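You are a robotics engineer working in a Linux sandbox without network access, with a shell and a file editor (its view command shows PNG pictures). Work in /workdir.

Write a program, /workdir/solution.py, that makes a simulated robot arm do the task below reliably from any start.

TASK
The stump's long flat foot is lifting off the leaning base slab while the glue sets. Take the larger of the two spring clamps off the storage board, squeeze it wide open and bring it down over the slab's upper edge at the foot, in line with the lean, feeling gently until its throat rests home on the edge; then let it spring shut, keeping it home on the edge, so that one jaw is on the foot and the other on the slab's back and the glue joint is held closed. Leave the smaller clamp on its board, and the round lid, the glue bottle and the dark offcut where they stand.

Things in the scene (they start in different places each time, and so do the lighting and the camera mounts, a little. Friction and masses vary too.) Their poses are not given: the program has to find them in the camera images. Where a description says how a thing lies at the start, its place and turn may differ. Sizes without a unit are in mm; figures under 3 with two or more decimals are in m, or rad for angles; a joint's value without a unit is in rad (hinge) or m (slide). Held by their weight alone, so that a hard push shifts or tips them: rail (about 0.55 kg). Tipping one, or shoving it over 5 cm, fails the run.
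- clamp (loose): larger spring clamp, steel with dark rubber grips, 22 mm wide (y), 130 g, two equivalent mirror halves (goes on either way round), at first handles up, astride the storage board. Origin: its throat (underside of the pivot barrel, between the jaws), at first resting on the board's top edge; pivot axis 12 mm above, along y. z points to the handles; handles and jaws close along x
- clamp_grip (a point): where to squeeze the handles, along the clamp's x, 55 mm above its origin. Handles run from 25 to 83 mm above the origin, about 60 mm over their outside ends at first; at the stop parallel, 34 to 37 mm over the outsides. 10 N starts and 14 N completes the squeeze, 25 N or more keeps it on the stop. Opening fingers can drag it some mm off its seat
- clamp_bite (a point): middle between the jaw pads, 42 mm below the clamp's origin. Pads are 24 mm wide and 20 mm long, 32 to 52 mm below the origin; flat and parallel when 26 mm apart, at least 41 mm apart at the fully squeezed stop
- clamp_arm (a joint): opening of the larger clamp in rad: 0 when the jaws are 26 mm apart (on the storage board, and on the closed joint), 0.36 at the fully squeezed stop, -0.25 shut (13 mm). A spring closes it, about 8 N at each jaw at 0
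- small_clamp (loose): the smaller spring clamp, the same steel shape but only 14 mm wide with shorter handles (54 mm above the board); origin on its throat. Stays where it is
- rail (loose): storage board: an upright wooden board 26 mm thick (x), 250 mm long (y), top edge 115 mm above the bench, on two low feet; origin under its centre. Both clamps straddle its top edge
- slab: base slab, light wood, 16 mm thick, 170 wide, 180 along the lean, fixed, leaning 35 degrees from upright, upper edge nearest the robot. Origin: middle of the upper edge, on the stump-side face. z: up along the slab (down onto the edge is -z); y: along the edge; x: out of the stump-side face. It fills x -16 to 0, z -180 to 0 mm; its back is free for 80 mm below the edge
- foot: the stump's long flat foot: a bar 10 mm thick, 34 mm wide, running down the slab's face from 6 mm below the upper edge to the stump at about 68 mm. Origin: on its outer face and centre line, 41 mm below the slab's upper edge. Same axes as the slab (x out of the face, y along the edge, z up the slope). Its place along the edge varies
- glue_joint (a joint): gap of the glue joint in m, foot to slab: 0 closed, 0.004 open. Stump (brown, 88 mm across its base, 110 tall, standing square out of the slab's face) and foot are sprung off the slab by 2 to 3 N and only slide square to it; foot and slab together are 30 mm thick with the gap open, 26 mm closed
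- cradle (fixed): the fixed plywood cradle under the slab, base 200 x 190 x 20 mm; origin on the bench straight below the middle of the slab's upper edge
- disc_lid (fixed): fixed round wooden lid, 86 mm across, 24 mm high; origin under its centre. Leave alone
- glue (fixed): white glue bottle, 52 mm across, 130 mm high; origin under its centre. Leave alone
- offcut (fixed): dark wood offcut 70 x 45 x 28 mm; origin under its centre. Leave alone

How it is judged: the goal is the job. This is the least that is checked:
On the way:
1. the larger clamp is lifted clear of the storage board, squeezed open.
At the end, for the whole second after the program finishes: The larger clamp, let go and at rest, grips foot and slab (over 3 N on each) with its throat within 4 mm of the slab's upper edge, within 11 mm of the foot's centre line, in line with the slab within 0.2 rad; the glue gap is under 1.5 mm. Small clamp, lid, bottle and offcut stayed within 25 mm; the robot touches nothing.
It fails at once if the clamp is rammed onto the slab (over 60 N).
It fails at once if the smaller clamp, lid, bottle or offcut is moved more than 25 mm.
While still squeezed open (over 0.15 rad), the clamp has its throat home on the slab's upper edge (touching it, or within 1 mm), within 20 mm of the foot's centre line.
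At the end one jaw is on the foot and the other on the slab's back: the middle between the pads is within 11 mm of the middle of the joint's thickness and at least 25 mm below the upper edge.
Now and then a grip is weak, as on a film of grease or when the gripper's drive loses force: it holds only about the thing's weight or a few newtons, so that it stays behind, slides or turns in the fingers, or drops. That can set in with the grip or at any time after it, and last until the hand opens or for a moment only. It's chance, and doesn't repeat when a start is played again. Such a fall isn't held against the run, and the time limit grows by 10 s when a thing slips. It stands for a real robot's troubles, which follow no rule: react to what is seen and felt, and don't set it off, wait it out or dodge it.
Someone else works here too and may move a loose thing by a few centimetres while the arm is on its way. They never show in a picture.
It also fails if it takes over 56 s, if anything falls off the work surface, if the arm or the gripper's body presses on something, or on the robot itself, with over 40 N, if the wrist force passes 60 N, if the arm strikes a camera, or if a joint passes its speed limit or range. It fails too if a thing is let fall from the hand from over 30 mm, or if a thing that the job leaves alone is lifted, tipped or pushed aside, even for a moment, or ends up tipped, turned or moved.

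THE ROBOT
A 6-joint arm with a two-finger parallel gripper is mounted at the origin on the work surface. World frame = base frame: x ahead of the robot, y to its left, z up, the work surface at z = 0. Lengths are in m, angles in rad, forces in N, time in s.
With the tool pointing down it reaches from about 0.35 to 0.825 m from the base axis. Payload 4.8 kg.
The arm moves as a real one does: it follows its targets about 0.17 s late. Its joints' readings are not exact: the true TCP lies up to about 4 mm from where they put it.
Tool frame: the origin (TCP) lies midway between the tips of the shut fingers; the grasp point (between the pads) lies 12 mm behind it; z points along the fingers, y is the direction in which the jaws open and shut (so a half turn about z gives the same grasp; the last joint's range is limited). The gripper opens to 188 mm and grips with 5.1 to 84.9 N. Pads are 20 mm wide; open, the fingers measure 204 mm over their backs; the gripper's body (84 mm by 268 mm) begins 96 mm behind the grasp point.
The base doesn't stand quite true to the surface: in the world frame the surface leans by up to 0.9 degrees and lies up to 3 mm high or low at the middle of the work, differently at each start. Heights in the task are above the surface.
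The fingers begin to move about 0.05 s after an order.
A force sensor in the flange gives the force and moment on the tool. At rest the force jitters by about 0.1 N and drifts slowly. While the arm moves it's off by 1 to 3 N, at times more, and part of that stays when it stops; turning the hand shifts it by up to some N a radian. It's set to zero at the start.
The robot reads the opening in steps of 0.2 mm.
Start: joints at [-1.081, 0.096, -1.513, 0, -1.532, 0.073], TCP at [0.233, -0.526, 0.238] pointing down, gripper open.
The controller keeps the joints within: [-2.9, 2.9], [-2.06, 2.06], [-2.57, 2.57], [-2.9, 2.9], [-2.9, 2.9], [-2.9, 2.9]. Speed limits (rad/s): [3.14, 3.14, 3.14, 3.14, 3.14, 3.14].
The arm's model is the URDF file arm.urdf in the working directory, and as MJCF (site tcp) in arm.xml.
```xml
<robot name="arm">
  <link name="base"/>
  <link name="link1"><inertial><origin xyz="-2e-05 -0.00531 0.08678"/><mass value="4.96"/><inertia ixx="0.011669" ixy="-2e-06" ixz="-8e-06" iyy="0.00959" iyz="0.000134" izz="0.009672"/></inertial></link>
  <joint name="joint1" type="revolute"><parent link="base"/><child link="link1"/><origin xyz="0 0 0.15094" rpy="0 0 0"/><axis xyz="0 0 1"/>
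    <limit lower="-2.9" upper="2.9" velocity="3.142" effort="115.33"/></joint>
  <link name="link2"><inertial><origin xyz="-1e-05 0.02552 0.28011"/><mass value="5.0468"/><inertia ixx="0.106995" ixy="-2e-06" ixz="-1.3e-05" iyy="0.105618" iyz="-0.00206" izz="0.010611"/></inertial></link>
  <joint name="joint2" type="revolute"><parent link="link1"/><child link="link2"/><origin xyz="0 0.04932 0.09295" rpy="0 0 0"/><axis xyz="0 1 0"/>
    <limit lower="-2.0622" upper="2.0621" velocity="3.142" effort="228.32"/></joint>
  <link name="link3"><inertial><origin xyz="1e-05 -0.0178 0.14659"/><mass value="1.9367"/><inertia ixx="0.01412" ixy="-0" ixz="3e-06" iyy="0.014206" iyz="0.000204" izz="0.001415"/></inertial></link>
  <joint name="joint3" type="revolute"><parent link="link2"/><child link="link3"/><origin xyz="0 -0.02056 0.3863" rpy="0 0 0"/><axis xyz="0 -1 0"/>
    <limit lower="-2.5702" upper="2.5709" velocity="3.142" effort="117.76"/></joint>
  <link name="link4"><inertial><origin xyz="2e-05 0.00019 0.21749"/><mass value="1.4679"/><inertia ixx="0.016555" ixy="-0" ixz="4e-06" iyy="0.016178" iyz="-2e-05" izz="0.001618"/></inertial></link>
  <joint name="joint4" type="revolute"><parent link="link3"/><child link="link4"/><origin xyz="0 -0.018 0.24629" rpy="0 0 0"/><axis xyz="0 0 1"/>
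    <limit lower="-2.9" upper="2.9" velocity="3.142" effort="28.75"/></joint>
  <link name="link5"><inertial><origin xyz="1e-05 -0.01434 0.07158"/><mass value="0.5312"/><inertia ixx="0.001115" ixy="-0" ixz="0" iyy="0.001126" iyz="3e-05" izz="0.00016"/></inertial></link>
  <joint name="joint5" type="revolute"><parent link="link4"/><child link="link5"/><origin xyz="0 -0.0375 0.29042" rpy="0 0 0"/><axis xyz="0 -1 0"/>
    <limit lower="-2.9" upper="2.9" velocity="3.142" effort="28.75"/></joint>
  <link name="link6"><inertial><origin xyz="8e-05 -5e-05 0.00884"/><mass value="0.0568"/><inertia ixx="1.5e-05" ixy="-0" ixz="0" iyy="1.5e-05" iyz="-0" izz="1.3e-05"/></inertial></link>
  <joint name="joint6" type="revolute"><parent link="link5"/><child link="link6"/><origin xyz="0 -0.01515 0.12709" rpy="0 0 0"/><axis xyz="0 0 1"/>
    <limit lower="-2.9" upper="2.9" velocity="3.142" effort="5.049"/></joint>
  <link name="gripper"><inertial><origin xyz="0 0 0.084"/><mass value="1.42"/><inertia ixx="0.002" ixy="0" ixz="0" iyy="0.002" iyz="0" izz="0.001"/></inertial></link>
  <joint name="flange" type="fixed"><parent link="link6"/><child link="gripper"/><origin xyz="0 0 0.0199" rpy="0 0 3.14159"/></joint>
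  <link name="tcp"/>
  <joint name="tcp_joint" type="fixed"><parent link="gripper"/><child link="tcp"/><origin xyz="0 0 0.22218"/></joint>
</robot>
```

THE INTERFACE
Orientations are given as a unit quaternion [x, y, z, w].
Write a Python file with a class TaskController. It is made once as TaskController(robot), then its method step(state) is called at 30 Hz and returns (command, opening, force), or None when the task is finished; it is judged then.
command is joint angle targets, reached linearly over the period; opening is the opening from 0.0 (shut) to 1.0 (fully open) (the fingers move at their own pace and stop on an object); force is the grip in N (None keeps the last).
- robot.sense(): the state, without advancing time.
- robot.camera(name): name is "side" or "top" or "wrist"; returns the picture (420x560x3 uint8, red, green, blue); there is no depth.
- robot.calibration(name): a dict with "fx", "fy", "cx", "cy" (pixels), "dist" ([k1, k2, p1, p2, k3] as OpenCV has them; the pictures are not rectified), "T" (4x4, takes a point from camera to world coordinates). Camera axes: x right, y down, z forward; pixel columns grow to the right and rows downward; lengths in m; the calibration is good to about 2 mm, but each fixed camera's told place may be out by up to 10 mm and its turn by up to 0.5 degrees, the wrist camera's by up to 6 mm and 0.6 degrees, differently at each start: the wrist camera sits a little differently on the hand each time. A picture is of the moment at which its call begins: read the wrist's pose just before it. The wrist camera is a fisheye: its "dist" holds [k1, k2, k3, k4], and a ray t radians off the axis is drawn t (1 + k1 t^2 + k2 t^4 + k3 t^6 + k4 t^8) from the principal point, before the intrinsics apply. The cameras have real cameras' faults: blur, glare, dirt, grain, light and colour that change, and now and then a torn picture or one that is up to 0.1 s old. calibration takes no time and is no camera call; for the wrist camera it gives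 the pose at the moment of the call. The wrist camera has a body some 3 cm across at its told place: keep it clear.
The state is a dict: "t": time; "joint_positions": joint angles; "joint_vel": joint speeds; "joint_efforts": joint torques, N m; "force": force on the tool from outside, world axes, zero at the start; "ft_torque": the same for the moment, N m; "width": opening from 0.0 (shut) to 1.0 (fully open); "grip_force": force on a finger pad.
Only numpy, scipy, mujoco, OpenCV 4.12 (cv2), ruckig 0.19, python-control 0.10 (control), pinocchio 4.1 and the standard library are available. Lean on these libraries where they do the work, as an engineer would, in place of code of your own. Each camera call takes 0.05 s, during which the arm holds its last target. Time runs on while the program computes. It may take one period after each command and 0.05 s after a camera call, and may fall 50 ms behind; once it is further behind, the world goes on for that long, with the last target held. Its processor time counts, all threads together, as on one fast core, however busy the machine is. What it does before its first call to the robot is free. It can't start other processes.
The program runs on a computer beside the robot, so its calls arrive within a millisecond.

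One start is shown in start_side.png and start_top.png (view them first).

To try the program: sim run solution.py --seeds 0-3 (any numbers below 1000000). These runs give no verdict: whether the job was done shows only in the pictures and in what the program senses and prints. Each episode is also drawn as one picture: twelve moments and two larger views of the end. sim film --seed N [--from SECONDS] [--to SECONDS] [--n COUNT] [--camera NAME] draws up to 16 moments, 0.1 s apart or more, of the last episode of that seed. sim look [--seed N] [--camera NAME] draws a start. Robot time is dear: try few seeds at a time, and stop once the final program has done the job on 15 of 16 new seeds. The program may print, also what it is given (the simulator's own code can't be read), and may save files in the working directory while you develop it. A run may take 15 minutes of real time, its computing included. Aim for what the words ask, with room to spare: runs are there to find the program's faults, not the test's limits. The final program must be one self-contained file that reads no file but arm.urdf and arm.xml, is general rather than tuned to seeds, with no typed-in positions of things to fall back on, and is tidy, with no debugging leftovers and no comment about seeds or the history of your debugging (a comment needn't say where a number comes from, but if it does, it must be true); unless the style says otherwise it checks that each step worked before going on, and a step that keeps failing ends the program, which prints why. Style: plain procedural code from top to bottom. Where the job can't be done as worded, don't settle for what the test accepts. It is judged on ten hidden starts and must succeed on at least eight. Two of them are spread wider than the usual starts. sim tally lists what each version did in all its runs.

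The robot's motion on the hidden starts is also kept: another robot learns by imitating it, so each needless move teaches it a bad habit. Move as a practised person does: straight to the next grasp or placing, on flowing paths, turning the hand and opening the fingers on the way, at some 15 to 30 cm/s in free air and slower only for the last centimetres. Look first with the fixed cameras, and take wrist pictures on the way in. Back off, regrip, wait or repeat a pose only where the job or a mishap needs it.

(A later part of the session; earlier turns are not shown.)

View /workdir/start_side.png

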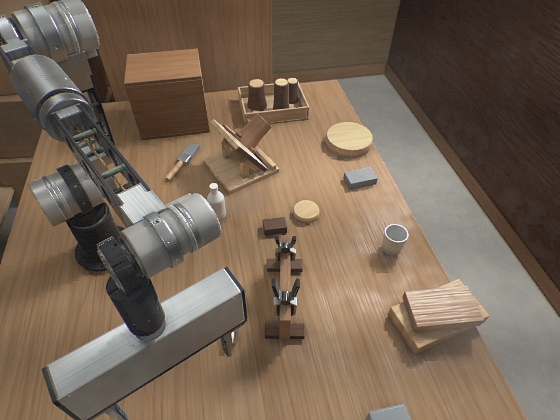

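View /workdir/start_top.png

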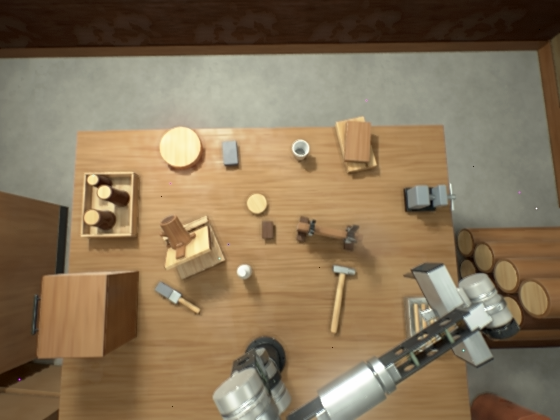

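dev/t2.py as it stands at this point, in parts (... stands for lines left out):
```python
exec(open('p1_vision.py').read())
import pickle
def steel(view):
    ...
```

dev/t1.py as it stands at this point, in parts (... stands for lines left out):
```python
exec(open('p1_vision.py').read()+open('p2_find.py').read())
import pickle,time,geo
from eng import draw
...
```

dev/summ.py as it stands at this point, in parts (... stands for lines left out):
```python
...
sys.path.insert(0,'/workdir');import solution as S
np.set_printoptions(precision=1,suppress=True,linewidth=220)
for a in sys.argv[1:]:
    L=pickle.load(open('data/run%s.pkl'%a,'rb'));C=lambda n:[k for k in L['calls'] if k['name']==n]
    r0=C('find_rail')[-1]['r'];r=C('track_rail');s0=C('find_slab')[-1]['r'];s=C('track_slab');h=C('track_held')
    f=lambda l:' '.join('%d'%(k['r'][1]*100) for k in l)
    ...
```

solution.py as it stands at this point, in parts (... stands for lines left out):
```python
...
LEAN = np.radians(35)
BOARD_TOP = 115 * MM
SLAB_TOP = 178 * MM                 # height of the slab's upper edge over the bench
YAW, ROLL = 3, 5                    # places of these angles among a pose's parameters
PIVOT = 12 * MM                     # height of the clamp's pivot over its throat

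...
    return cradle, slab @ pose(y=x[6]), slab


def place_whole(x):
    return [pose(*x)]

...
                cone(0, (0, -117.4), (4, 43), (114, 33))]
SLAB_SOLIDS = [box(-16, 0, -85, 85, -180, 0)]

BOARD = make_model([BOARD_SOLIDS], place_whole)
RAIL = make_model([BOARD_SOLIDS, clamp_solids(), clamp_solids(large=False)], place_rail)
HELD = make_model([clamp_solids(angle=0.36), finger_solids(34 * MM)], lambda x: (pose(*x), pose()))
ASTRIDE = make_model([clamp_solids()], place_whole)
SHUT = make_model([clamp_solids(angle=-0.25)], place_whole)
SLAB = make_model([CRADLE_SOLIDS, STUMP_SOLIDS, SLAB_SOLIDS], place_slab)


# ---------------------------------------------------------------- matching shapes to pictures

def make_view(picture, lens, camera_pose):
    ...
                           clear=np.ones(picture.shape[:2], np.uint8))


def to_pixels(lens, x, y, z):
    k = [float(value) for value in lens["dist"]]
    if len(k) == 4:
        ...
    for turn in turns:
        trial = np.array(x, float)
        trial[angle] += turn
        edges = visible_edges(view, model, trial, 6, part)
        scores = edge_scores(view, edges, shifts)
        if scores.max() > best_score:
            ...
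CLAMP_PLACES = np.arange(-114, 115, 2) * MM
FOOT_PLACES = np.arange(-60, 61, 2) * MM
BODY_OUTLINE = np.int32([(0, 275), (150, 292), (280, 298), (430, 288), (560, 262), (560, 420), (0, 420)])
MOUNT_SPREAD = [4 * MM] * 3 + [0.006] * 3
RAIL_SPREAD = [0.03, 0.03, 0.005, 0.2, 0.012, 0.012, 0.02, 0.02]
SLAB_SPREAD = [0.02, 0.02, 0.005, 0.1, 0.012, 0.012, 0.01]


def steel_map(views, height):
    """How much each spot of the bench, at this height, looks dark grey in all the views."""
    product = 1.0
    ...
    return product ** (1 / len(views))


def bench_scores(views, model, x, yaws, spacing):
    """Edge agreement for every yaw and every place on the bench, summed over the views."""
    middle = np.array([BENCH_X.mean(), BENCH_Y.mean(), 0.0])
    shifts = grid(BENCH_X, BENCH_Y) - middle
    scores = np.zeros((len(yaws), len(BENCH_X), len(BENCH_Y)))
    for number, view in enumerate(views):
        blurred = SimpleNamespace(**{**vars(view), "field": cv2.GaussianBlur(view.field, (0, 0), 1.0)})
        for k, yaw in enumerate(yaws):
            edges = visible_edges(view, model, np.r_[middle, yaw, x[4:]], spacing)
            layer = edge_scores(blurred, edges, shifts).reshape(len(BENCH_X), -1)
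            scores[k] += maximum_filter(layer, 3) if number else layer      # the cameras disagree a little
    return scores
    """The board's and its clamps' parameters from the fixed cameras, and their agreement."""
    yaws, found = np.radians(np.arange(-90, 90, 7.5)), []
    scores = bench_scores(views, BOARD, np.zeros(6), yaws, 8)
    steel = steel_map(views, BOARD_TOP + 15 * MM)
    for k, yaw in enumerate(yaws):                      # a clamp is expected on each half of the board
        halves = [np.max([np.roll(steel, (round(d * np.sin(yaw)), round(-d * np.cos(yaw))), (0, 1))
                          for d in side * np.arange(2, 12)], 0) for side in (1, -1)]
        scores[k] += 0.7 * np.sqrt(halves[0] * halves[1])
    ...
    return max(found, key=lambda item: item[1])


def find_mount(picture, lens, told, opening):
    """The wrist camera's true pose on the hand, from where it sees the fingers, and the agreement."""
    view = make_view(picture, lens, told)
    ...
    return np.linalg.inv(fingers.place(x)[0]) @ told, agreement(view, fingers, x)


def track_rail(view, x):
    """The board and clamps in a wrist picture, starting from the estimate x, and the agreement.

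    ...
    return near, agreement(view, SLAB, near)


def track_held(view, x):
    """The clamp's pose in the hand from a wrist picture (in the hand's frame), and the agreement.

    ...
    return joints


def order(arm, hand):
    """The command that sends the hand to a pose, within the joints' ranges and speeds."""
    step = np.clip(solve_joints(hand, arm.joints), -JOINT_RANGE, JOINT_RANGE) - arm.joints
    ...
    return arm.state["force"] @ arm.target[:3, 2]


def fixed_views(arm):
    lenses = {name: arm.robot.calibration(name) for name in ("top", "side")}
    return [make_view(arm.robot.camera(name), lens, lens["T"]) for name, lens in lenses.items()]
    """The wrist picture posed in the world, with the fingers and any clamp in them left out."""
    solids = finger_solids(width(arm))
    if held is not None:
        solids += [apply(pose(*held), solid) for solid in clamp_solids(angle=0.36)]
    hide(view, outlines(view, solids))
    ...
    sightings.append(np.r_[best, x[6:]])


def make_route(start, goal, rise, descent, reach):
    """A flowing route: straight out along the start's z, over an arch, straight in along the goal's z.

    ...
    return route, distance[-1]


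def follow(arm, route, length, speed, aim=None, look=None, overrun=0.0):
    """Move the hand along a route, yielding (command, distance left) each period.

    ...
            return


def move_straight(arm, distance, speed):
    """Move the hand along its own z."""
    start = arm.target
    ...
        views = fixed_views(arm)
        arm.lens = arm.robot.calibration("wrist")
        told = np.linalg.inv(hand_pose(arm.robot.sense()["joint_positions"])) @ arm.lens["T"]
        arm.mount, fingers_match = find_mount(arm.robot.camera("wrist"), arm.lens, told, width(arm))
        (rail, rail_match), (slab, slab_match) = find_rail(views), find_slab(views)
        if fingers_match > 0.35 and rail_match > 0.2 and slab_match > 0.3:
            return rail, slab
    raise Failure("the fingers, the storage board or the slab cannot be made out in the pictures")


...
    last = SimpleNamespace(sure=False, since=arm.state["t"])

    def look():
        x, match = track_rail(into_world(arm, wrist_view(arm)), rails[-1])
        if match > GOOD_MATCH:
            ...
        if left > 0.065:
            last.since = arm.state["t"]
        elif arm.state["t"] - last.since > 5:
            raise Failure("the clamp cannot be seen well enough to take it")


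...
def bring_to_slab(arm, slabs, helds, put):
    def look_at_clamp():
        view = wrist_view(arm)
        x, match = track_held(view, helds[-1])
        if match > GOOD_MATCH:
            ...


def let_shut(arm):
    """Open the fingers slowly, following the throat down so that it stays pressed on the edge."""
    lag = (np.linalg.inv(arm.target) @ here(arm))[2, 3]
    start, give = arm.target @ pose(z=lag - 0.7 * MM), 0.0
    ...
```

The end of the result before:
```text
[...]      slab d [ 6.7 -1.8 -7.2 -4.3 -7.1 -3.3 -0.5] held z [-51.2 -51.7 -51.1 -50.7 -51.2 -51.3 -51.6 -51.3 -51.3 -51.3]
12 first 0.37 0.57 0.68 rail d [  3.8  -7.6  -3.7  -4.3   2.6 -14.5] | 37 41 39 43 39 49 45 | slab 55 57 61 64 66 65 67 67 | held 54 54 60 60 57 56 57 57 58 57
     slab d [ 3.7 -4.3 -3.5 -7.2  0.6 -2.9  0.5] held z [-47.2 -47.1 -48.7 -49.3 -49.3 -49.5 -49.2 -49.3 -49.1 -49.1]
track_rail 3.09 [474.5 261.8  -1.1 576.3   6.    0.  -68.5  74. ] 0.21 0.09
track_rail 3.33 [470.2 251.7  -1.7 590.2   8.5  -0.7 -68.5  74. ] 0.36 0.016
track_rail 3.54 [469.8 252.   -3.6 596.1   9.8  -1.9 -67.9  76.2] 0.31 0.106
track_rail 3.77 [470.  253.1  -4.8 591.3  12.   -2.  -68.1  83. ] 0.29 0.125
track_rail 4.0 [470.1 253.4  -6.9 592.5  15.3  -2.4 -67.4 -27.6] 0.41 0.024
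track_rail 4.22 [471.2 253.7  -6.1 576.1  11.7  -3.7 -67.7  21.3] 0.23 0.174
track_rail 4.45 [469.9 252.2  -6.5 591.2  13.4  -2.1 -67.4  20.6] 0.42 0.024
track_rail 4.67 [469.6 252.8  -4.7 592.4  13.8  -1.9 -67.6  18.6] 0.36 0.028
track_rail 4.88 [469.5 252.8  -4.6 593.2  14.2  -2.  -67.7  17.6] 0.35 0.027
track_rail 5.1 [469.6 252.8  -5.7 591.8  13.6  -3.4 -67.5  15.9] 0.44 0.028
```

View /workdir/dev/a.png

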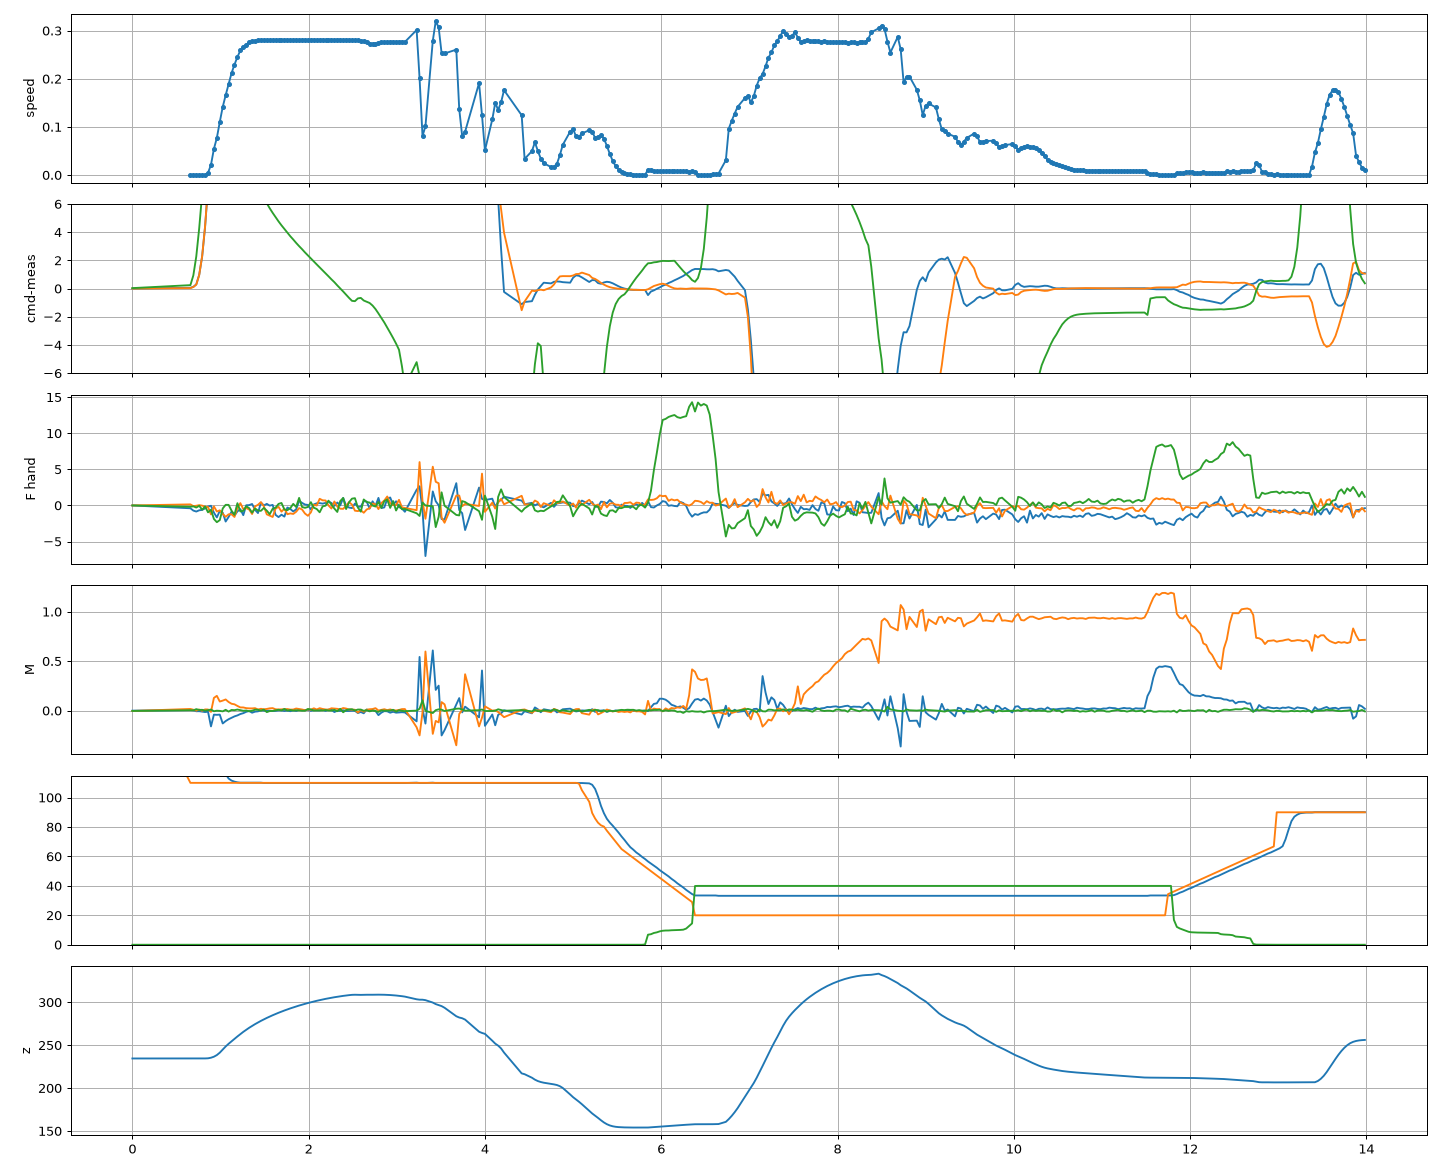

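```bash
cd /workdir/dev; python3 - <<'E'
s=open('p1_vision.py').read()
s=s.replace('''def place_whole(x):''','''def place_clamped(x):
    """x: as for the slab, then the clamp's pose relative to its proper seat on the closed joint."""
    cradle, foot, slab = place_slab(x)
    return cradle, foot @ pose(x=-4 * MM), slab, foot @ pose(x=-3 * MM) @ pose(*x[7:])


def place_whole(x):''')
a=s.index('BOARD = make_model');b=s.index('# ---------------------------------------------------------------- matching')
s=s[:a].rstrip()+'''
BOTTLE_SOLIDS = [cone(2, (0, 0), (0, 26), (85, 26)), cone(2, (0, 0), (110, 12), (130, 12))]

BOARD = make_model([BOARD_SOLIDS], place_whole)
RAIL = make_model([BOARD_SOLIDS, clamp_solids(), clamp_solids(large=False)], place_rail)
SLAB = make_model([CRADLE_SOLIDS, STUMP_SOLIDS, SLAB_SOLIDS], place_slab)
CLAMPED = make_model([CRADLE_SOLIDS, STUMP_SOLIDS, SLAB_SOLIDS, clamp_solids()], place_clamped)
BOTTLE = make_model([BOTTLE_SOLIDS], place_whole)
HELD = make_model([clamp_solids(angle=WIDE_OPEN), finger_solids(34 * MM)], lambda x: (pose(*x), pose()))
ASTRIDE = make_model([clamp_solids()], place_whole)
SHUT = make_model([clamp_solids(angle=SPRUNG_SHUT)], place_whole)


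'''+s[b:]
s=s.replace("YAW, ROLL = 3, 5","WIDE_OPEN, SPRUNG_SHUT = 0.36, -0.25\nYAW, ROLL = 3, 5")
s=s.replace("edges = visible_edges(view, model, trial, 6, part)","edges = visible_edges(view, model, trial, 7, part)")
s=s.replace('''def to_pixels(''','''def softened(view):
    """The view with its edges spread out, for searching in coarse steps."""
    return SimpleNamespace(**{**vars(view), "field": cv2.GaussianBlur(view.field, (0, 0), 1.0)})


def to_pixels(''')
open('p1_vision.py','w').write(s)

s=open('p2_find.py').read()
s=s.replace('''        blurred = SimpleNamespace(**{**vars(view), "field": cv2.GaussianBlur(view.field, (0, 0), 1.0)})
''','''        soft = softened(view)
''').replace("edge_scores(blurred","edge_scores(soft")
a=s.index('def steel_map');b=s.index('def bench_scores')
s=s[:a]+'''def greyness(view):
    """How much each pixel's surroundings look like the clamps' dark grey among the wood, 0 to 1."""
    light, red, green = cv2.split(cv2.GaussianBlur(view.colour, (0, 0), 1.0))
    grey = -(red + green) / (light + 0.3) * np.clip(1.6 - light, 0, 1)
    return cv2.dilate(np.clip(4 * (grey - cv2.blur(grey, (21, 21))), 0, 1), np.ones((5, 5)))


'''+s[b:]
s=s.replace('''    steel = steel_map(views, BOARD_TOP + 15 * MM)
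''','''    pivots = grid(BENCH_X, BENCH_Y) + (0, 0, BOARD_TOP + PIVOT)
    grey = np.sqrt(np.prod([sample(greyness(v), *project(v, pivots).T.reshape(2, len(BENCH_X), -1))
                            for v in views], 0))
''').replace("np.roll(steel,","np.roll(grey,")
s=s[:s.index('def track_rail')]+'''def find_fallen(views, near):
    """The parameters of the shut clamp lying on its side around a place on the bench, and the agreement."""
    found = []
    for view in views:
        grey = softened(view)
        grey.field *= np.minimum(3 * greyness(view), 1)[:, :, None]
        x = np.r_[near[:2], near[2] + 12.5 * MM, 0, 0, -np.pi / 2]
        x = search_near(grey, SHUT, x, 0.24, 6 * MM, np.radians(np.arange(0, 360, 12)))
        found.append(track_clamp(view, x, SHUT, YAW))
        if found[-1][1] > SURE_MATCH:
            break
    return max(found, key=lambda item: item[1])


# The trackers refine an estimate x in a wrist picture; they return the result and its agreement.

def track_rail(view, x, wide=False):
    near = search_near(view, RAIL, x, 56 * MM, 4 * MM, np.arange(-6, 7) * 0.08 if wide else [0])
    slid = np.abs(CLAMP_PLACES - x[6])[:, None] + 5 * np.abs(CLAMP_PLACES - x[7])
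    near[6:] = best_pair(clamp_pair_scores(view, near) - 2 * slid)
    near = fit(view, RAIL, near, np.r_[near[:2], 0, near[3], 0, 0, near[6:]], RAIL_SPREAD)
    return near, min(agreement(view, RAIL, near, 0), agreement(view, RAIL, near, 1))


def track_slab(view, x):
    near = search_near(view, SLAB, x, 30 * MM, 3 * MM, [0])
    near = fit(view, SLAB, near, np.r_[near[:2], 0, near[3], 0, 0, x[6]], SLAB_SPREAD)
    return near, agreement(view, SLAB, near)


def track_held(view, x, wide=False):
    """For the squeezed clamp in the hand's frame, where it can only slide along the pads and turn on them."""
    near = search_near(view, HELD, x, 36 * MM, 2 * MM, np.arange(-8, 9) * 0.1 if wide else [0], ROLL, part=0)
    near = fit(view, HELD, near, near * (0, 1, 1, 0, 0, 1), [1 * MM, 5 * MM, 5 * MM, 0, 0, 0.05], (2.0, 1.0))
    return near, agreement(view, HELD, near, 0)


def track_clamp(view, x, model, angle, wide=False):
    """For the clamp by itself: astride an edge (free to ROLL) or lying on its side (free to YAW)."""
    reach, turns = (45 * MM, np.arange(-7, 8) * 0.1) if wide else (24 * MM, (-0.1, 0, 0.1))
    near = search_near(view, model, x, reach, 3 * MM, turns, angle)
    spread = np.array([5 * MM] * 3 + [0.02] * 3)
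    spread[angle] = 0.1
    near = fit(view, model, near, near, spread, (2.0, 1.5, 1.0))
    return near, agreement(view, model, near)


def track_clamped(view, slab):
    """For the released clamp on the slab; the result is its pose relative to the proper seat."""
    x = np.r_[search_near(view, SLAB, slab, 12 * MM, 3 * MM, [0]), np.zeros(6)]
    spread = [5 * MM] * 3 + [0.02, 0.01, 0.01, 2 * MM, 3 * MM, 8 * MM, 8 * MM, 0.05, 0.05, 0.1]
    x = fit(view, CLAMPED, x, x, spread, (3.0, 2.0, 1.5, 1.0))
    return x[7:], agreement(view, CLAMPED, x, 3)
'''
s=s.replace("MOUNT_SPREAD =","FAIR_MATCH, SURE_MATCH = 0.25, 0.33\nMOUNT_SPREAD =")
open('p2_find.py','w').write(s)

s=open('p3_arm.py').read()
s=s.replace('''def order(arm''','''def joints_for(goal, joints):
    """The joint angles for a distant hand pose, with the last joint within half a turn of its middle."""
    start = hand_pose(joints)
    for share in (0.25, 0.5, 0.75, 1.0):
        joints = solve_joints(displaced(start, difference(goal, start) * share), joints)
    joints[5] = (joints[5] + np.pi) % (2 * np.pi) - np.pi
    return joints


def order(arm''')
a=s.index('def push');b=s.index('def fixed_views')
s=s[:a]+s[b:]
s=s.replace("angle=0.36","angle=WIDE_OPEN")
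a=s.index('def make_route');b=s.index('def follow')
s=s[:a]+'''def make_route(arm, goal, up, rise, back, descent):
    """A flowing route for the hand: straight out along `up`, over an arch, and straight in against `back`.

    Returns the pose as a function of the distance travelled, and the length.
    """
    a, b = arm.target[:3, 3], goal[:3, 3]
    height = (a - b) @ back
    if height > -0.02 and np.linalg.norm(a - b - height * back) < 0.025:        # already in line with the goal
        rise, descent = 0.0, np.clip(height / 2, 1 * MM, descent)
        bends = 0.0, descent / 2
    else:
        span = np.linalg.norm(a + rise * up - b - descent * back)
        bends = min(0.11 if rise else 0.05, span / 2), min(0.125, span / 2)
    arch = np.array([a + rise * up, a + (rise + bends[0]) * up, b + (descent + bends[1]) * back, b + descent * back])
    points = np.vstack([a, BPoly(arch[:, None], [0, 1])(np.linspace(0, 1, 80)), b])
    distance = np.r_[0, (np.linalg.norm(np.diff(points, axis=0), axis=1) + 1e-9).cumsum()]
    place = interp1d(distance, points, axis=0, fill_value="extrapolate")
    first, last = arm.joints, joints_for(goal, arm.joints)

    def route(travelled):
        """The hand turns as it would in a move of the joints, which keeps the wrist within its range."""
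        u = np.clip((travelled - rise) / (0.92 * (distance[-2] - rise)), 0, 1)
        hand = hand_pose(first + (last - first) * u * u * (3 - 2 * u))
        hand[:3, 3] = place(travelled)
        return hand

    return route, distance[-1]


'''+s[b:]
a=s.index('def move_straight');b=s.index('def hold')
s=s[:a]+'''def shifted(hand, shift):
    return displaced(hand, np.r_[shift, 0, 0, 0])


def move_straight(arm, direction, distance, speed):
    start = arm.target
    for command, _ in follow(arm, lambda travelled: shifted(start, direction * travelled), distance, lambda _: speed):
        yield command


def halt(arm):
    """Drop the part of the ordered motion that the arm has not made yet."""
    arm.target = here(arm)


'''+s[b:]
open('p3_arm.py','w').write(s)
E
cat > p4_job.py <<'E'


# ---------------------------------------------------------------- the steps of the job
# `scene` holds the sightings of the board, the slab and the clamp in the hand. A `spot` is where the
# clamp is to be taken from: the storage board at first, or wherever a mishap has left it.

GRIP_FORCE = 40.0
READY_OPENING = 110 * MM
HANDLES_ASTRIDE, HANDLES_SHUT = 60 * MM, 77 * MM        # width over the handles' ends
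HANDLES_AT_STOP = 29 * MM, 39 * MM
THROAT_TRAVEL = 4.5 * MM            # squeezing the handles drives the throat this far from their ends
JAW_LENGTH = 53 * MM
PRESS_FORCE = 7.0
CRUISE, FEEL = 0.28, 0.009
LATEST_RETRY = 50.0                 # s
UP = np.array([0.0, 0.0, 1.0])
HALF_TURN = pose(yaw=np.pi)
GRASP = pose(z=43 * MM)             # the hand in the clamp's frame, with the pads at the grip point


def clamp_on_rail(x):
    return place_rail(x)[1]


def seat_on_slab(scene):
    """Where the clamp goes: on the edge, at the foot, between the middles of the open and the closed joint."""
    return place_slab(estimate(scene.slabs))[1] @ pose(x=-1.5 * MM)


def clamp_in_hand(arm, scene):
    return here(arm) @ pose(*scene.helds[-1])


def on_stop(arm):
    return HANDLES_AT_STOP[0] < width(arm) < HANDLES_AT_STOP[1]


def first_look(arm):
    """Find the board and the slab with the fixed cameras, and the wrist camera's true mount."""
    for _ in range(3):
        views = fixed_views(arm)
        arm.lens = arm.robot.calibration("wrist")
        told = np.linalg.inv(hand_pose(arm.robot.sense()["joint_positions"])) @ arm.lens["T"]
        arm.mount, fingers_match = find_mount(arm.robot.camera("wrist"), arm.lens, told, width(arm))
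        (rail, rail_match), (slab, slab_match) = find_rail(views), find_slab(views)
        if fingers_match > 0.35 and rail_match > 0.2 and slab_match > 0.3:
            return SimpleNamespace(rails=[rail], slabs=[slab], helds=[], first_views=views)
    raise Failure("the fingers, the storage board or the slab cannot be made out in the pictures")


def spot_on_rail(scene):
    return SimpleNamespace(sightings=scene.rails, track=track_rail, frame=clamp_on_rail,
                           model=ASTRIDE, angle=ROLL, up=UP)


def spot_at(x, model, angle):
    return SimpleNamespace(sightings=[x], track=lambda view, x, wide: track_clamp(view, x, model, angle, wide),
                           frame=lambda x: pose(*x), model=model, angle=angle, up=pose(*x[:5])[:3, 2])


def slanted_grasps(scene, clamp):
    """Ways to take the clamp lying on its side that keep the hand clear of the things standing near."""
    bottles = best_places(bench_scores(scene.first_views, BOTTLE, np.zeros(6), [0.0], 4), [0.0], np.zeros(6))
    rail = estimate(scene.rails)
    things = [(RAIL, np.r_[rail[:6], rail[7], rail[7]]), (SLAB, estimate(scene.slabs))]
    things += [(BOTTLE, x) for x in bottles]
    points = np.vstack([np.linspace(*model.corners(x)[model.edges.T], 15).reshape(-1, 3) for model, x in things])
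    grasps = []
    for slant in np.radians([45, 60, 75, 90]):
        for take, side in ((pose(), 1), (HALF_TURN, -1)):
            grasp = pose(y=-side * 7 * MM, z=70 * MM, roll=side * slant) @ pose(z=-12 * MM)
            x, y, z = apply(np.linalg.inv(clamp @ take @ grasp), points).T / MM
            fingers = (abs(x) < 62) & (abs(y) < 18) & (z > -3)
            body = (abs(x) < 140) & (abs(y) < 48) & (z > 102)
            camera = (abs(x - 22) < 25) & (abs(y + 80) < 25) & (z > 175)
            if not (fingers | body | camera).any():
                grasps.append((take, grasp, 4 * slant))
    return grasps


def plan_grasp(arm, scene, spot):
    """Choose how to take the clamp and which way round to put it on, for the least turning within reach."""
    clamp, seat = spot.frame(estimate(spot.sightings)), seat_on_slab(scene)
    lying = spot.angle == YAW
    spot.rise, spot.descent = (0.2, 0.2) if lying else (0.06, 0.07)
    grasps = slanted_grasps(scene, clamp) if lying else [(pose(), GRASP, 0), (HALF_TURN, GRASP, 0)]
    options = []
    for take, grasp, cost in grasps:
        for put in (pose(), HALF_TURN):
            hands = [clamp @ take @ grasp @ pose(z=spot.descent), clamp @ take @ grasp, seat @ put @ grasp]
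            total, joints = cost, arm.joints
            for hand in hands:
                reached = joints_for(hand, joints)
                total += abs(reached[5] - joints[5]) + 0.5 * np.linalg.norm(difference(hand, hand_pose(joints))[3:])
                total += 10 * (abs(reached[5]) > 2.7) + 100 * np.any(abs(reached) > JOINT_RANGE + 0.03)
                total += 100 * (np.abs(difference(hand, hand_pose(reached))).max() > 1e-3)
                joints = reached
            options.append((total, take, grasp, put))
    if not options or min(option[0] for option in options) > 100:
        raise Failure("the clamp is where the hand cannot take it and put it on the slab")
    _, take, grasp, spot.put = min(options, key=lambda option: option[0])
    spot.grasp = take @ grasp
    travel = THROAT_TRAVEL * (2 if spot.model is SHUT else 1)
    scene.helds = [parameters(np.linalg.inv(grasp) @ pose(z=-travel))]


def reach_for_clamp(arm, spot):
    """Bring the open fingers round the handles, steering by wrist pictures. False if they meet something."""
    seen = SimpleNamespace(sure=False, misses=0)
    handles = HANDLES_SHUT if spot.model is SHUT else HANDLES_ASTRIDE

    def aim():
        return spot.frame(estimate(spot.sightings)) @ spot.grasp

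    def look():
        x, match = spot.track(into_world(arm, wrist_view(arm)), spot.sightings[-1], wide=seen.misses >= 3)
        if match > FAIR_MATCH:
            add_sighting(arm, spot.sightings, x)
        aside = (np.linalg.inv(spot.frame(spot.sightings[-1]) @ spot.grasp) @ arm.target)[:2, 3]
        seen.misses = 0 if match > FAIR_MATCH else seen.misses + 1
        seen.sure = np.linalg.norm(aside) < 14 * MM and (seen.misses == 0 or seen.sure and seen.misses == 1)

    def speed(left):
        """The fingers go down beside the handles only once the pictures show them in line."""
        return np.interp(left, [0.04, 0.2], [0.09, CRUISE]) * (seen.sure or left > 0.06)

    route, length = make_route(arm, aim(), UP, 0.0, aim()[:3, 2], spot.descent)
    deadline, forces = arm.state["t"] + length / 0.2 + 5, []
    for command, left in follow(arm, route, length, speed, aim,
                                lambda left: look if left < 0.25 and (left > 0.012 or not seen.sure) else None):
        arm.opening = np.interp(left, [0, 0.02], [handles + 18 * MM, READY_OPENING])
        yield command
        forces.append(arm.state["force"])
        if left < 0.12 and np.linalg.norm(forces[-1] - np.median(forces[-12:], 0)) > 10:
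            halt(arm)
            yield from move_straight(arm, arm.target[:3, 2], 0.05, 0.15)
            return False
        if arm.state["t"] > deadline:
            raise Failure("the clamp cannot be seen well enough to take it")
    return True


def squeeze(arm, scene):
    """Close the fingers, giving way as the throat is driven down. True once the handles are on their stop."""
    start, axis = arm.target, (arm.target @ pose(*scene.helds[-1]))[:3, 2]
    while arm.opening > 8 * MM:
        arm.opening -= (2.5 if arm.opening > 66 * MM else 1.5) * MM
        rise = np.interp(arm.opening, [38 * MM, HANDLES_ASTRIDE + 3 * MM], [THROAT_TRAVEL, 0])
        yield order(arm, shifted(start, axis * rise))
        if on_stop(arm) and arm.state["grip_force"] > 25:
            arm.opening = 20 * MM
            return True
    return False


def look_at_held(arm, scene, wide=False):
    """Take a wrist picture and note how the clamp sits in the fingers. Returns the picture."""
    view = wrist_view(arm)
    x, match = track_held(view, scene.helds[-1], wide)
    if match < SURE_MATCH and not wide:
        x, match = max((x, match), track_held(view, scene.helds[-1], wide=True), key=lambda item: item[1])
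    if match > FAIR_MATCH:
        scene.helds.append(x)
    return view


def carry_to_slab(arm, scene, spot, rise):
    """Lift the squeezed clamp, bring it over the foot and feel it down. Returns how that ended."""
    seen = SimpleNamespace(slab=False)

    def aim():
        return seat_on_slab(scene) @ spot.put @ np.linalg.inv(pose(*estimate(scene.helds)))

    def look_at_slab():
        view = into_world(arm, look_at_held(arm, scene), scene.helds[-1])
        x, match = track_slab(view, estimate(scene.slabs))
        if match > SURE_MATCH:
            add_sighting(arm, scene.slabs, x)
            seen.slab = len(scene.slabs) > 2

    def look(left):
        if 0.02 < left < 0.22 or left < 0.22 and not seen.slab:
            return look_at_slab
        return (lambda: look_at_held(arm, scene)) if 0.005 < length - left < rise + 0.02 else None

    def speed(left):
        leaving = np.interp(length - left, [0.03, 0.08], [0.12, CRUISE])
        arriving = np.interp(left, [0.006, 0.018, 0.07, 0.2], [FEEL, 0.055, 0.075, CRUISE])
        return min(leaving, arriving) * (seen.slab or left > 0.075)

    axis = seat_on_slab(scene)[:3, 2]
    route, length = make_route(arm, aim(), spot.up, rise, axis, 0.07)
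    deadline, forces = arm.state["t"] + length / 0.2 + 8, []
    for command, left in follow(arm, route, length, speed, aim, look, overrun=12 * MM):
        yield command
        forces.append(arm.state["force"] @ axis)
        scene.unloaded = np.median(forces[-12:])
        if not on_stop(arm):
            return "the grip gave way"
        if length - left < rise + 0.1 and left > 0.1 and len(scene.helds) > 2 \
                and np.linalg.norm((scene.helds[-1] - scene.helds[1])[:3]) > 8 * MM:
            return "it is sliding in the fingers"
        if left < 0.07 and forces[-1] - scene.unloaded > (3 if left < 0.01 else 6):
            return "home" if left < 0.012 else "it met something before the throat was home"
        if arm.state["t"] > deadline:
            raise Failure("the slab cannot be seen well enough to put the clamp on")
    look_at_held(arm, scene)            # a slippery clamp is pushed up in the fingers with little force
    height = (np.linalg.inv(seat_on_slab(scene)) @ clamp_in_hand(arm, scene))[2, 3]
    return "home" if height < 3 * MM else "the edge was not felt"


def bring_home(arm, scene, spot):
    """Get the squeezed clamp's throat onto the slab's edge. False if it has to be gripped anew."""
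    clear = arm.target[:3, 3] + spot.rise * spot.up
    for _ in range(4):
        outcome = yield from carry_to_slab(arm, scene, spot, max((clear - arm.target[:3, 3]) @ spot.up, 0.0))
        if outcome == "home":
            return True
        print(f"At {arm.state['t']:.1f} s, with the clamp in hand: {outcome}")
        seat = seat_on_slab(scene)
        if np.linalg.norm(clamp_in_hand(arm, scene)[:3, 3] - seat[:3, 3]) < 0.08:
            halt(arm)
        if outcome.startswith("it met"):
            yield from move_straight(arm, seat[:3, 2], 0.03, 0.1)
        yield from hold(arm, 0.25)
        if not on_stop(arm):
            return False
        look_at_held(arm, scene, wide=True)
        if outcome.startswith("it is sliding"):
            return False
        scene.helds = scene.helds[-1:]
        clear = arm.target[:3, 3] + max((clear - arm.target[:3, 3]) @ spot.up, 0.0) * spot.up
    raise Failure("the clamp does not go down over the slab's edge")


def let_shut(arm, scene):
    """Open the fingers slowly, following the throat down so that it stays pressed on the edge."""
    axis = seat_on_slab(scene)[:3, 2]
    ahead = (here(arm) - arm.target)[:3, 3] @ axis
    start = arm.target = shifted(arm.target, axis * (ahead - 0.7 * MM))
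    yield from hold(arm, 0.2)
    arm.opening, give = width(arm), 0.0
    squeezed = min(arm.opening, HANDLES_ASTRIDE - 1 * MM)
    while arm.opening < HANDLES_ASTRIDE + 5 * MM:
        arm.opening += 0.9 * MM
        excess = arm.state["force"] @ axis - scene.unloaded - PRESS_FORCE
        give += np.clip(excess, -PRESS_FORCE, 30) * 0.25 * MM * PERIOD
        sink = np.interp(arm.opening, [squeezed, HANDLES_ASTRIDE], [0, THROAT_TRAVEL])
        yield order(arm, shifted(start, axis * (give - sink)))
    arm.opening = 90 * MM
    yield from hold(arm, 0.1)


def is_seated(arm, scene):
    """Whether a wrist picture shows the released clamp home on the edge, on the foot and in line."""
    offset, match = track_clamped(into_world(arm, wrist_view(arm)), estimate(scene.slabs))
    return match > FAIR_MATCH and np.all(np.abs(offset) < [4 * MM, 7 * MM, 4 * MM, 0.12, 0.12, 0.12])


def astride(clamp, edge):
    """Whether the jaws of a clamp at this pose reach well down over the edge."""
    x, y, z = (np.linalg.inv(edge) @ clamp)[:3, 3]
    return abs(x) < 12 * MM and abs(y) < 0.05 and z < JAW_LENGTH - 14 * MM


def put_down(arm, scene):
    """Get a weakly held clamp onto something, so that the hand can open. Returns where it is then."""
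    board = clamp_on_rail(estimate(scene.rails))
    for _ in range(3):
        squeezed = on_stop(arm)
        if width(arm) > HANDLES_AT_STOP[1]:
            view = wrist_view(arm)
            hide(view, outlines(view, finger_solids(width(arm))))
            model = SHUT if width(arm) > (HANDLES_ASTRIDE + HANDLES_SHUT) / 2 else ASTRIDE
            x, match = track_clamp(view, scene.helds[-1], model, ROLL, wide=True)
            if match > FAIR_MATCH:
                scene.helds.append(x)
        clamp = clamp_in_hand(arm, scene)
        if width(arm) < HANDLES_AT_STOP[0] or astride(clamp, seat_on_slab(scene)) or astride(clamp, board):
            break

        # Open jaws go back over the board; shut ones are stood on its top edge.
        rest = board @ pose(z=2 * MM if squeezed else JAW_LENGTH - 3 * MM)
        goals = [rest @ way @ np.linalg.inv(pose(*scene.helds[-1])) for way in (pose(), HALF_TURN)]
        goal = min(goals, key=lambda hand: np.abs(joints_for(hand, arm.joints) - arm.joints).sum())
        route, length = make_route(arm, goal, clamp[:3, 2], 0.02, UP, 0.07 if squeezed else 0.03)
        for command, _ in follow(arm, route, length, lambda left: np.interp(left, [0.008, 0.12], [0.02, 0.2])):
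            yield command
            if on_stop(arm) != squeezed:
                break
        yield from hold(arm, 0.25)
        if on_stop(arm) == squeezed:
            break
    return clamp_in_hand(arm, scene)


def find_again(arm, scene, last):
    """Open the hand and find the clamp, last known at the given pose. Returns its spot."""
    arm.opening = width(arm)
    while arm.opening < READY_OPENING:
        arm.opening += (1.5 if HANDLES_AT_STOP[0] < arm.opening < HANDLES_SHUT + 5 * MM else 6) * MM
        yield order(arm, arm.target)
    yield from hold(arm, 0.2)
    for _ in range(3):
        view, found = into_world(arm, wrist_view(arm)), []
        for edge in (clamp_on_rail(estimate(scene.rails)), seat_on_slab(scene)):
            x, y, z = (np.linalg.inv(edge) @ last)[:3, 3]
            if np.hypot(x, y) < 0.08 and -0.03 < z < 0.2:
                for model, height in ((ASTRIDE, 15 * MM), (SHUT, JAW_LENGTH)):
                    x, match = track_clamp(view, parameters(edge @ pose(y=y, z=height)), model, ROLL, wide=True)
                    found.append((match, x, model, ROLL))
        if not found or max(item[0] for item in found) < SURE_MATCH:
            x, match = find_fallen([view] + fixed_views(arm), np.r_[last[:2, 3], estimate(scene.slabs)[2]])
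            found.append((match, x, SHUT, YAW))
        match, x, model, angle = max(found, key=lambda item: item[0])
        if match > FAIR_MATCH:
            return spot_at(x, model, angle)
        if arm.target[2, 3] < 0.35:
            yield from move_straight(arm, UP, 0.08, 0.2)
        yield from hold(arm, 0.2)
    raise Failure("the clamp was lost and cannot be found astride an edge or lying on the bench")


# ---------------------------------------------------------------- the job

def job(arm):
    scene = first_look(arm)
    spot = spot_on_rail(scene)
    for _ in range(5):
        plan_grasp(arm, scene, spot)
        if not (yield from reach_for_clamp(arm, spot)):
            trouble, last = "the hand met something on its way to the clamp", spot.frame(estimate(spot.sightings))
        elif not (yield from squeeze(arm, scene)):
            trouble, last = "the handles did not go to their stop", spot.frame(estimate(spot.sightings))
        elif not (yield from bring_home(arm, scene, spot)):
            trouble, last = "the grip did not hold", (yield from put_down(arm, scene))
        else:
            yield from let_shut(arm, scene)
            yield from move_straight(arm, arm.target[:3, 2], 0.06, 0.2)
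            if is_seated(arm, scene):
                print("Done: the clamp is home on the slab's edge, over the foot.")
                return
            trouble, last = "the clamp does not sit right on the slab", seat_on_slab(scene)
        print(f"At {arm.state['t']:.1f} s: {trouble}")
        if arm.state["t"] > LATEST_RETRY:
            raise Failure("there is no time left for another try")
        spot = yield from find_again(arm, scene, last)
    raise Failure(f"after five tries, {trouble}")


class TaskController:
    def __init__(self, robot):
        self.arm = SimpleNamespace(robot=robot, history=[], opening=FULL_OPENING, grip=GRIP_FORCE)
        self.commands = job(self.arm)

    def step(self, state):
        if not self.arm.history:
            self.arm.joints = np.array(state["joint_positions"])
            self.arm.target = hand_pose(self.arm.joints)
        feel(self.arm, state)
        try:
            return next(self.commands, None)
        except Failure as failure:
            print(f"Stopped: {failure}.")
            return None
E
cat p1_vision.py p2_find.py p3_arm.py p4_job.py > ../solution.py
cat > t3.py <<'E'
import sys,pickle,time,numpy as np
sys.path.insert(0,'/workdir');import solution as S
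np.set_printoptions(precision=1,suppress=True,linewidth=220)
rng=np.random.default_rng(0);R=[];T=[];Hd=[]
for a in range(1,13):
    L=pickle.load(open('data/run%s.pkl'%a,'rb'));C=lambda n:[k for k in L['calls'] if k['name']==n]
    mount=C('find_mount')[-1]['r'][0];r=C('track_rail');true=np.median([k['r'][0] for k in r[-3:]],0);true[7]=C('find_rail')[0]['r'][0][7]
    for k in r[2:]:
        n,st,c,im=L['pics'][k['pic']];v=S.make_view(im,c,mount);S.hide(v,[S.BODY_OUTLINE]+S.outlines(v,S.finger_solids(st['width']*.188)));v.pose=k['pose']
        for mode in range(4):
            x=true.copy();an=rng.uniform(0,6.3)
            if mode in(1,2):x[:2]+=rng.uniform(.02,.045)*np.array([np.cos(an),np.sin(an)])
            if mode==2:x[3]+=rng.choice([-1,1])*rng.uniform(.08,.3)
            if mode==3:x[6]+=rng.choice([-1,1])*rng.uniform(.02,.045)
            t=time.process_time();y,m=S.track_rail(v,x);T.append(time.process_time()-t)
            er=lambda y:np.linalg.norm((S.clamp_on_rail(y)-S.clamp_on_rail(k['r'][0]))[:2,3])*1000
            y2,m2=S.track_rail(v,x,True) if mode==2 else (y,m)
            R.append((mode,er(y),m,abs(y[3]-true[3]),er(y2),m2))
    for k in C('track_held')[::2]:
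        n,st,c,im=L['pics'][k['pic']];v=S.make_view(im,c,mount);S.hide(v,[S.BODY_OUTLINE])
        for mode in range(3):
            x=k['r'][0].copy()
            if mode:x[2]+=rng.uniform(.008,.03)
            if mode==2:x[5]+=rng.choice([-1,1])*rng.uniform(.1,.5)
            y,m=S.track_held(v,x);y2,m2=S.track_held(v,x,True) if mode==2 else (y,m)
            e=lambda y:np.linalg.norm((y-k['r'][0])[:3])*1000+50*abs(y[5]-k['r'][0][5])
            Hd.append((mode,e(y),m,0,e(y2),m2))
for nm,R in(('rail',np.array(R)),('held',np.array(Hd))):
  for m in range(int(R[:,0].max())+1):
    r=R[R[:,0]==m];g=(r[:,1]<4)&(r[:,3]<.04)
    print(nm,m,'ok',g.sum(),'of',len(r),'good scores',np.percentile(r[g,2],[0,10,50])*100 if g.any() else '','bad',np.sort(r[~g,2])[::-1][:12]*100,'err',r[~g][np.argsort(-r[~g,2])][:12,1],'wide ok',(r[:,4]<4).sum())
print(np.percentile(T,[50,95])*1000)
E
OMP_NUM_THREADS=1 python3 t3.py
```

```text
rail 0 ok 71 of 72 good scores [23.2 33.8 42.9] bad [22.5] err [9.3] wide ok 71
rail 1 ok 71 of 72 good scores [23.2 33.6 42.9] bad [22.9] err [9.1] wide ok 71
rail 2 ok 3 of 72 good scores [28.4 29.7 34.6] bad [35.4 26.5 23.1 20.6 18.9 17.7 17.3 15.9 15.6 15.3 14.9 14.8] err [ 0.7  0.7  8.2  5.1 13.6 27.5  6.4  1.3  2.   8.5  4.6  6.2] wide ok 70
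rail 3 ok 71 of 72 good scores [ 9.1 28.4 38.9] bad [12.6] err [23.9] wide ok 71
held 0 ok 60 of 60 good scores [40.4 44.7 51.8] bad [] err [] wide ok 60
held 1 ok 60 of 60 good scores [40.4 44.7 51.8] bad [] err [] wide ok 60
held 2 ok 1 of 60 good scores [47.7 47.7 47.7] bad [47.8 42.2 39.1 39.  37.6 36.8 35.7 34.7 33.8 33.5 33.3 31.8] err [ 5.1  5.  11.6 56.2 15.9 18.2  9.8  8.1 57.5  6.1  7.5 39. ] wide ok 58
[25.5 31. ]
```

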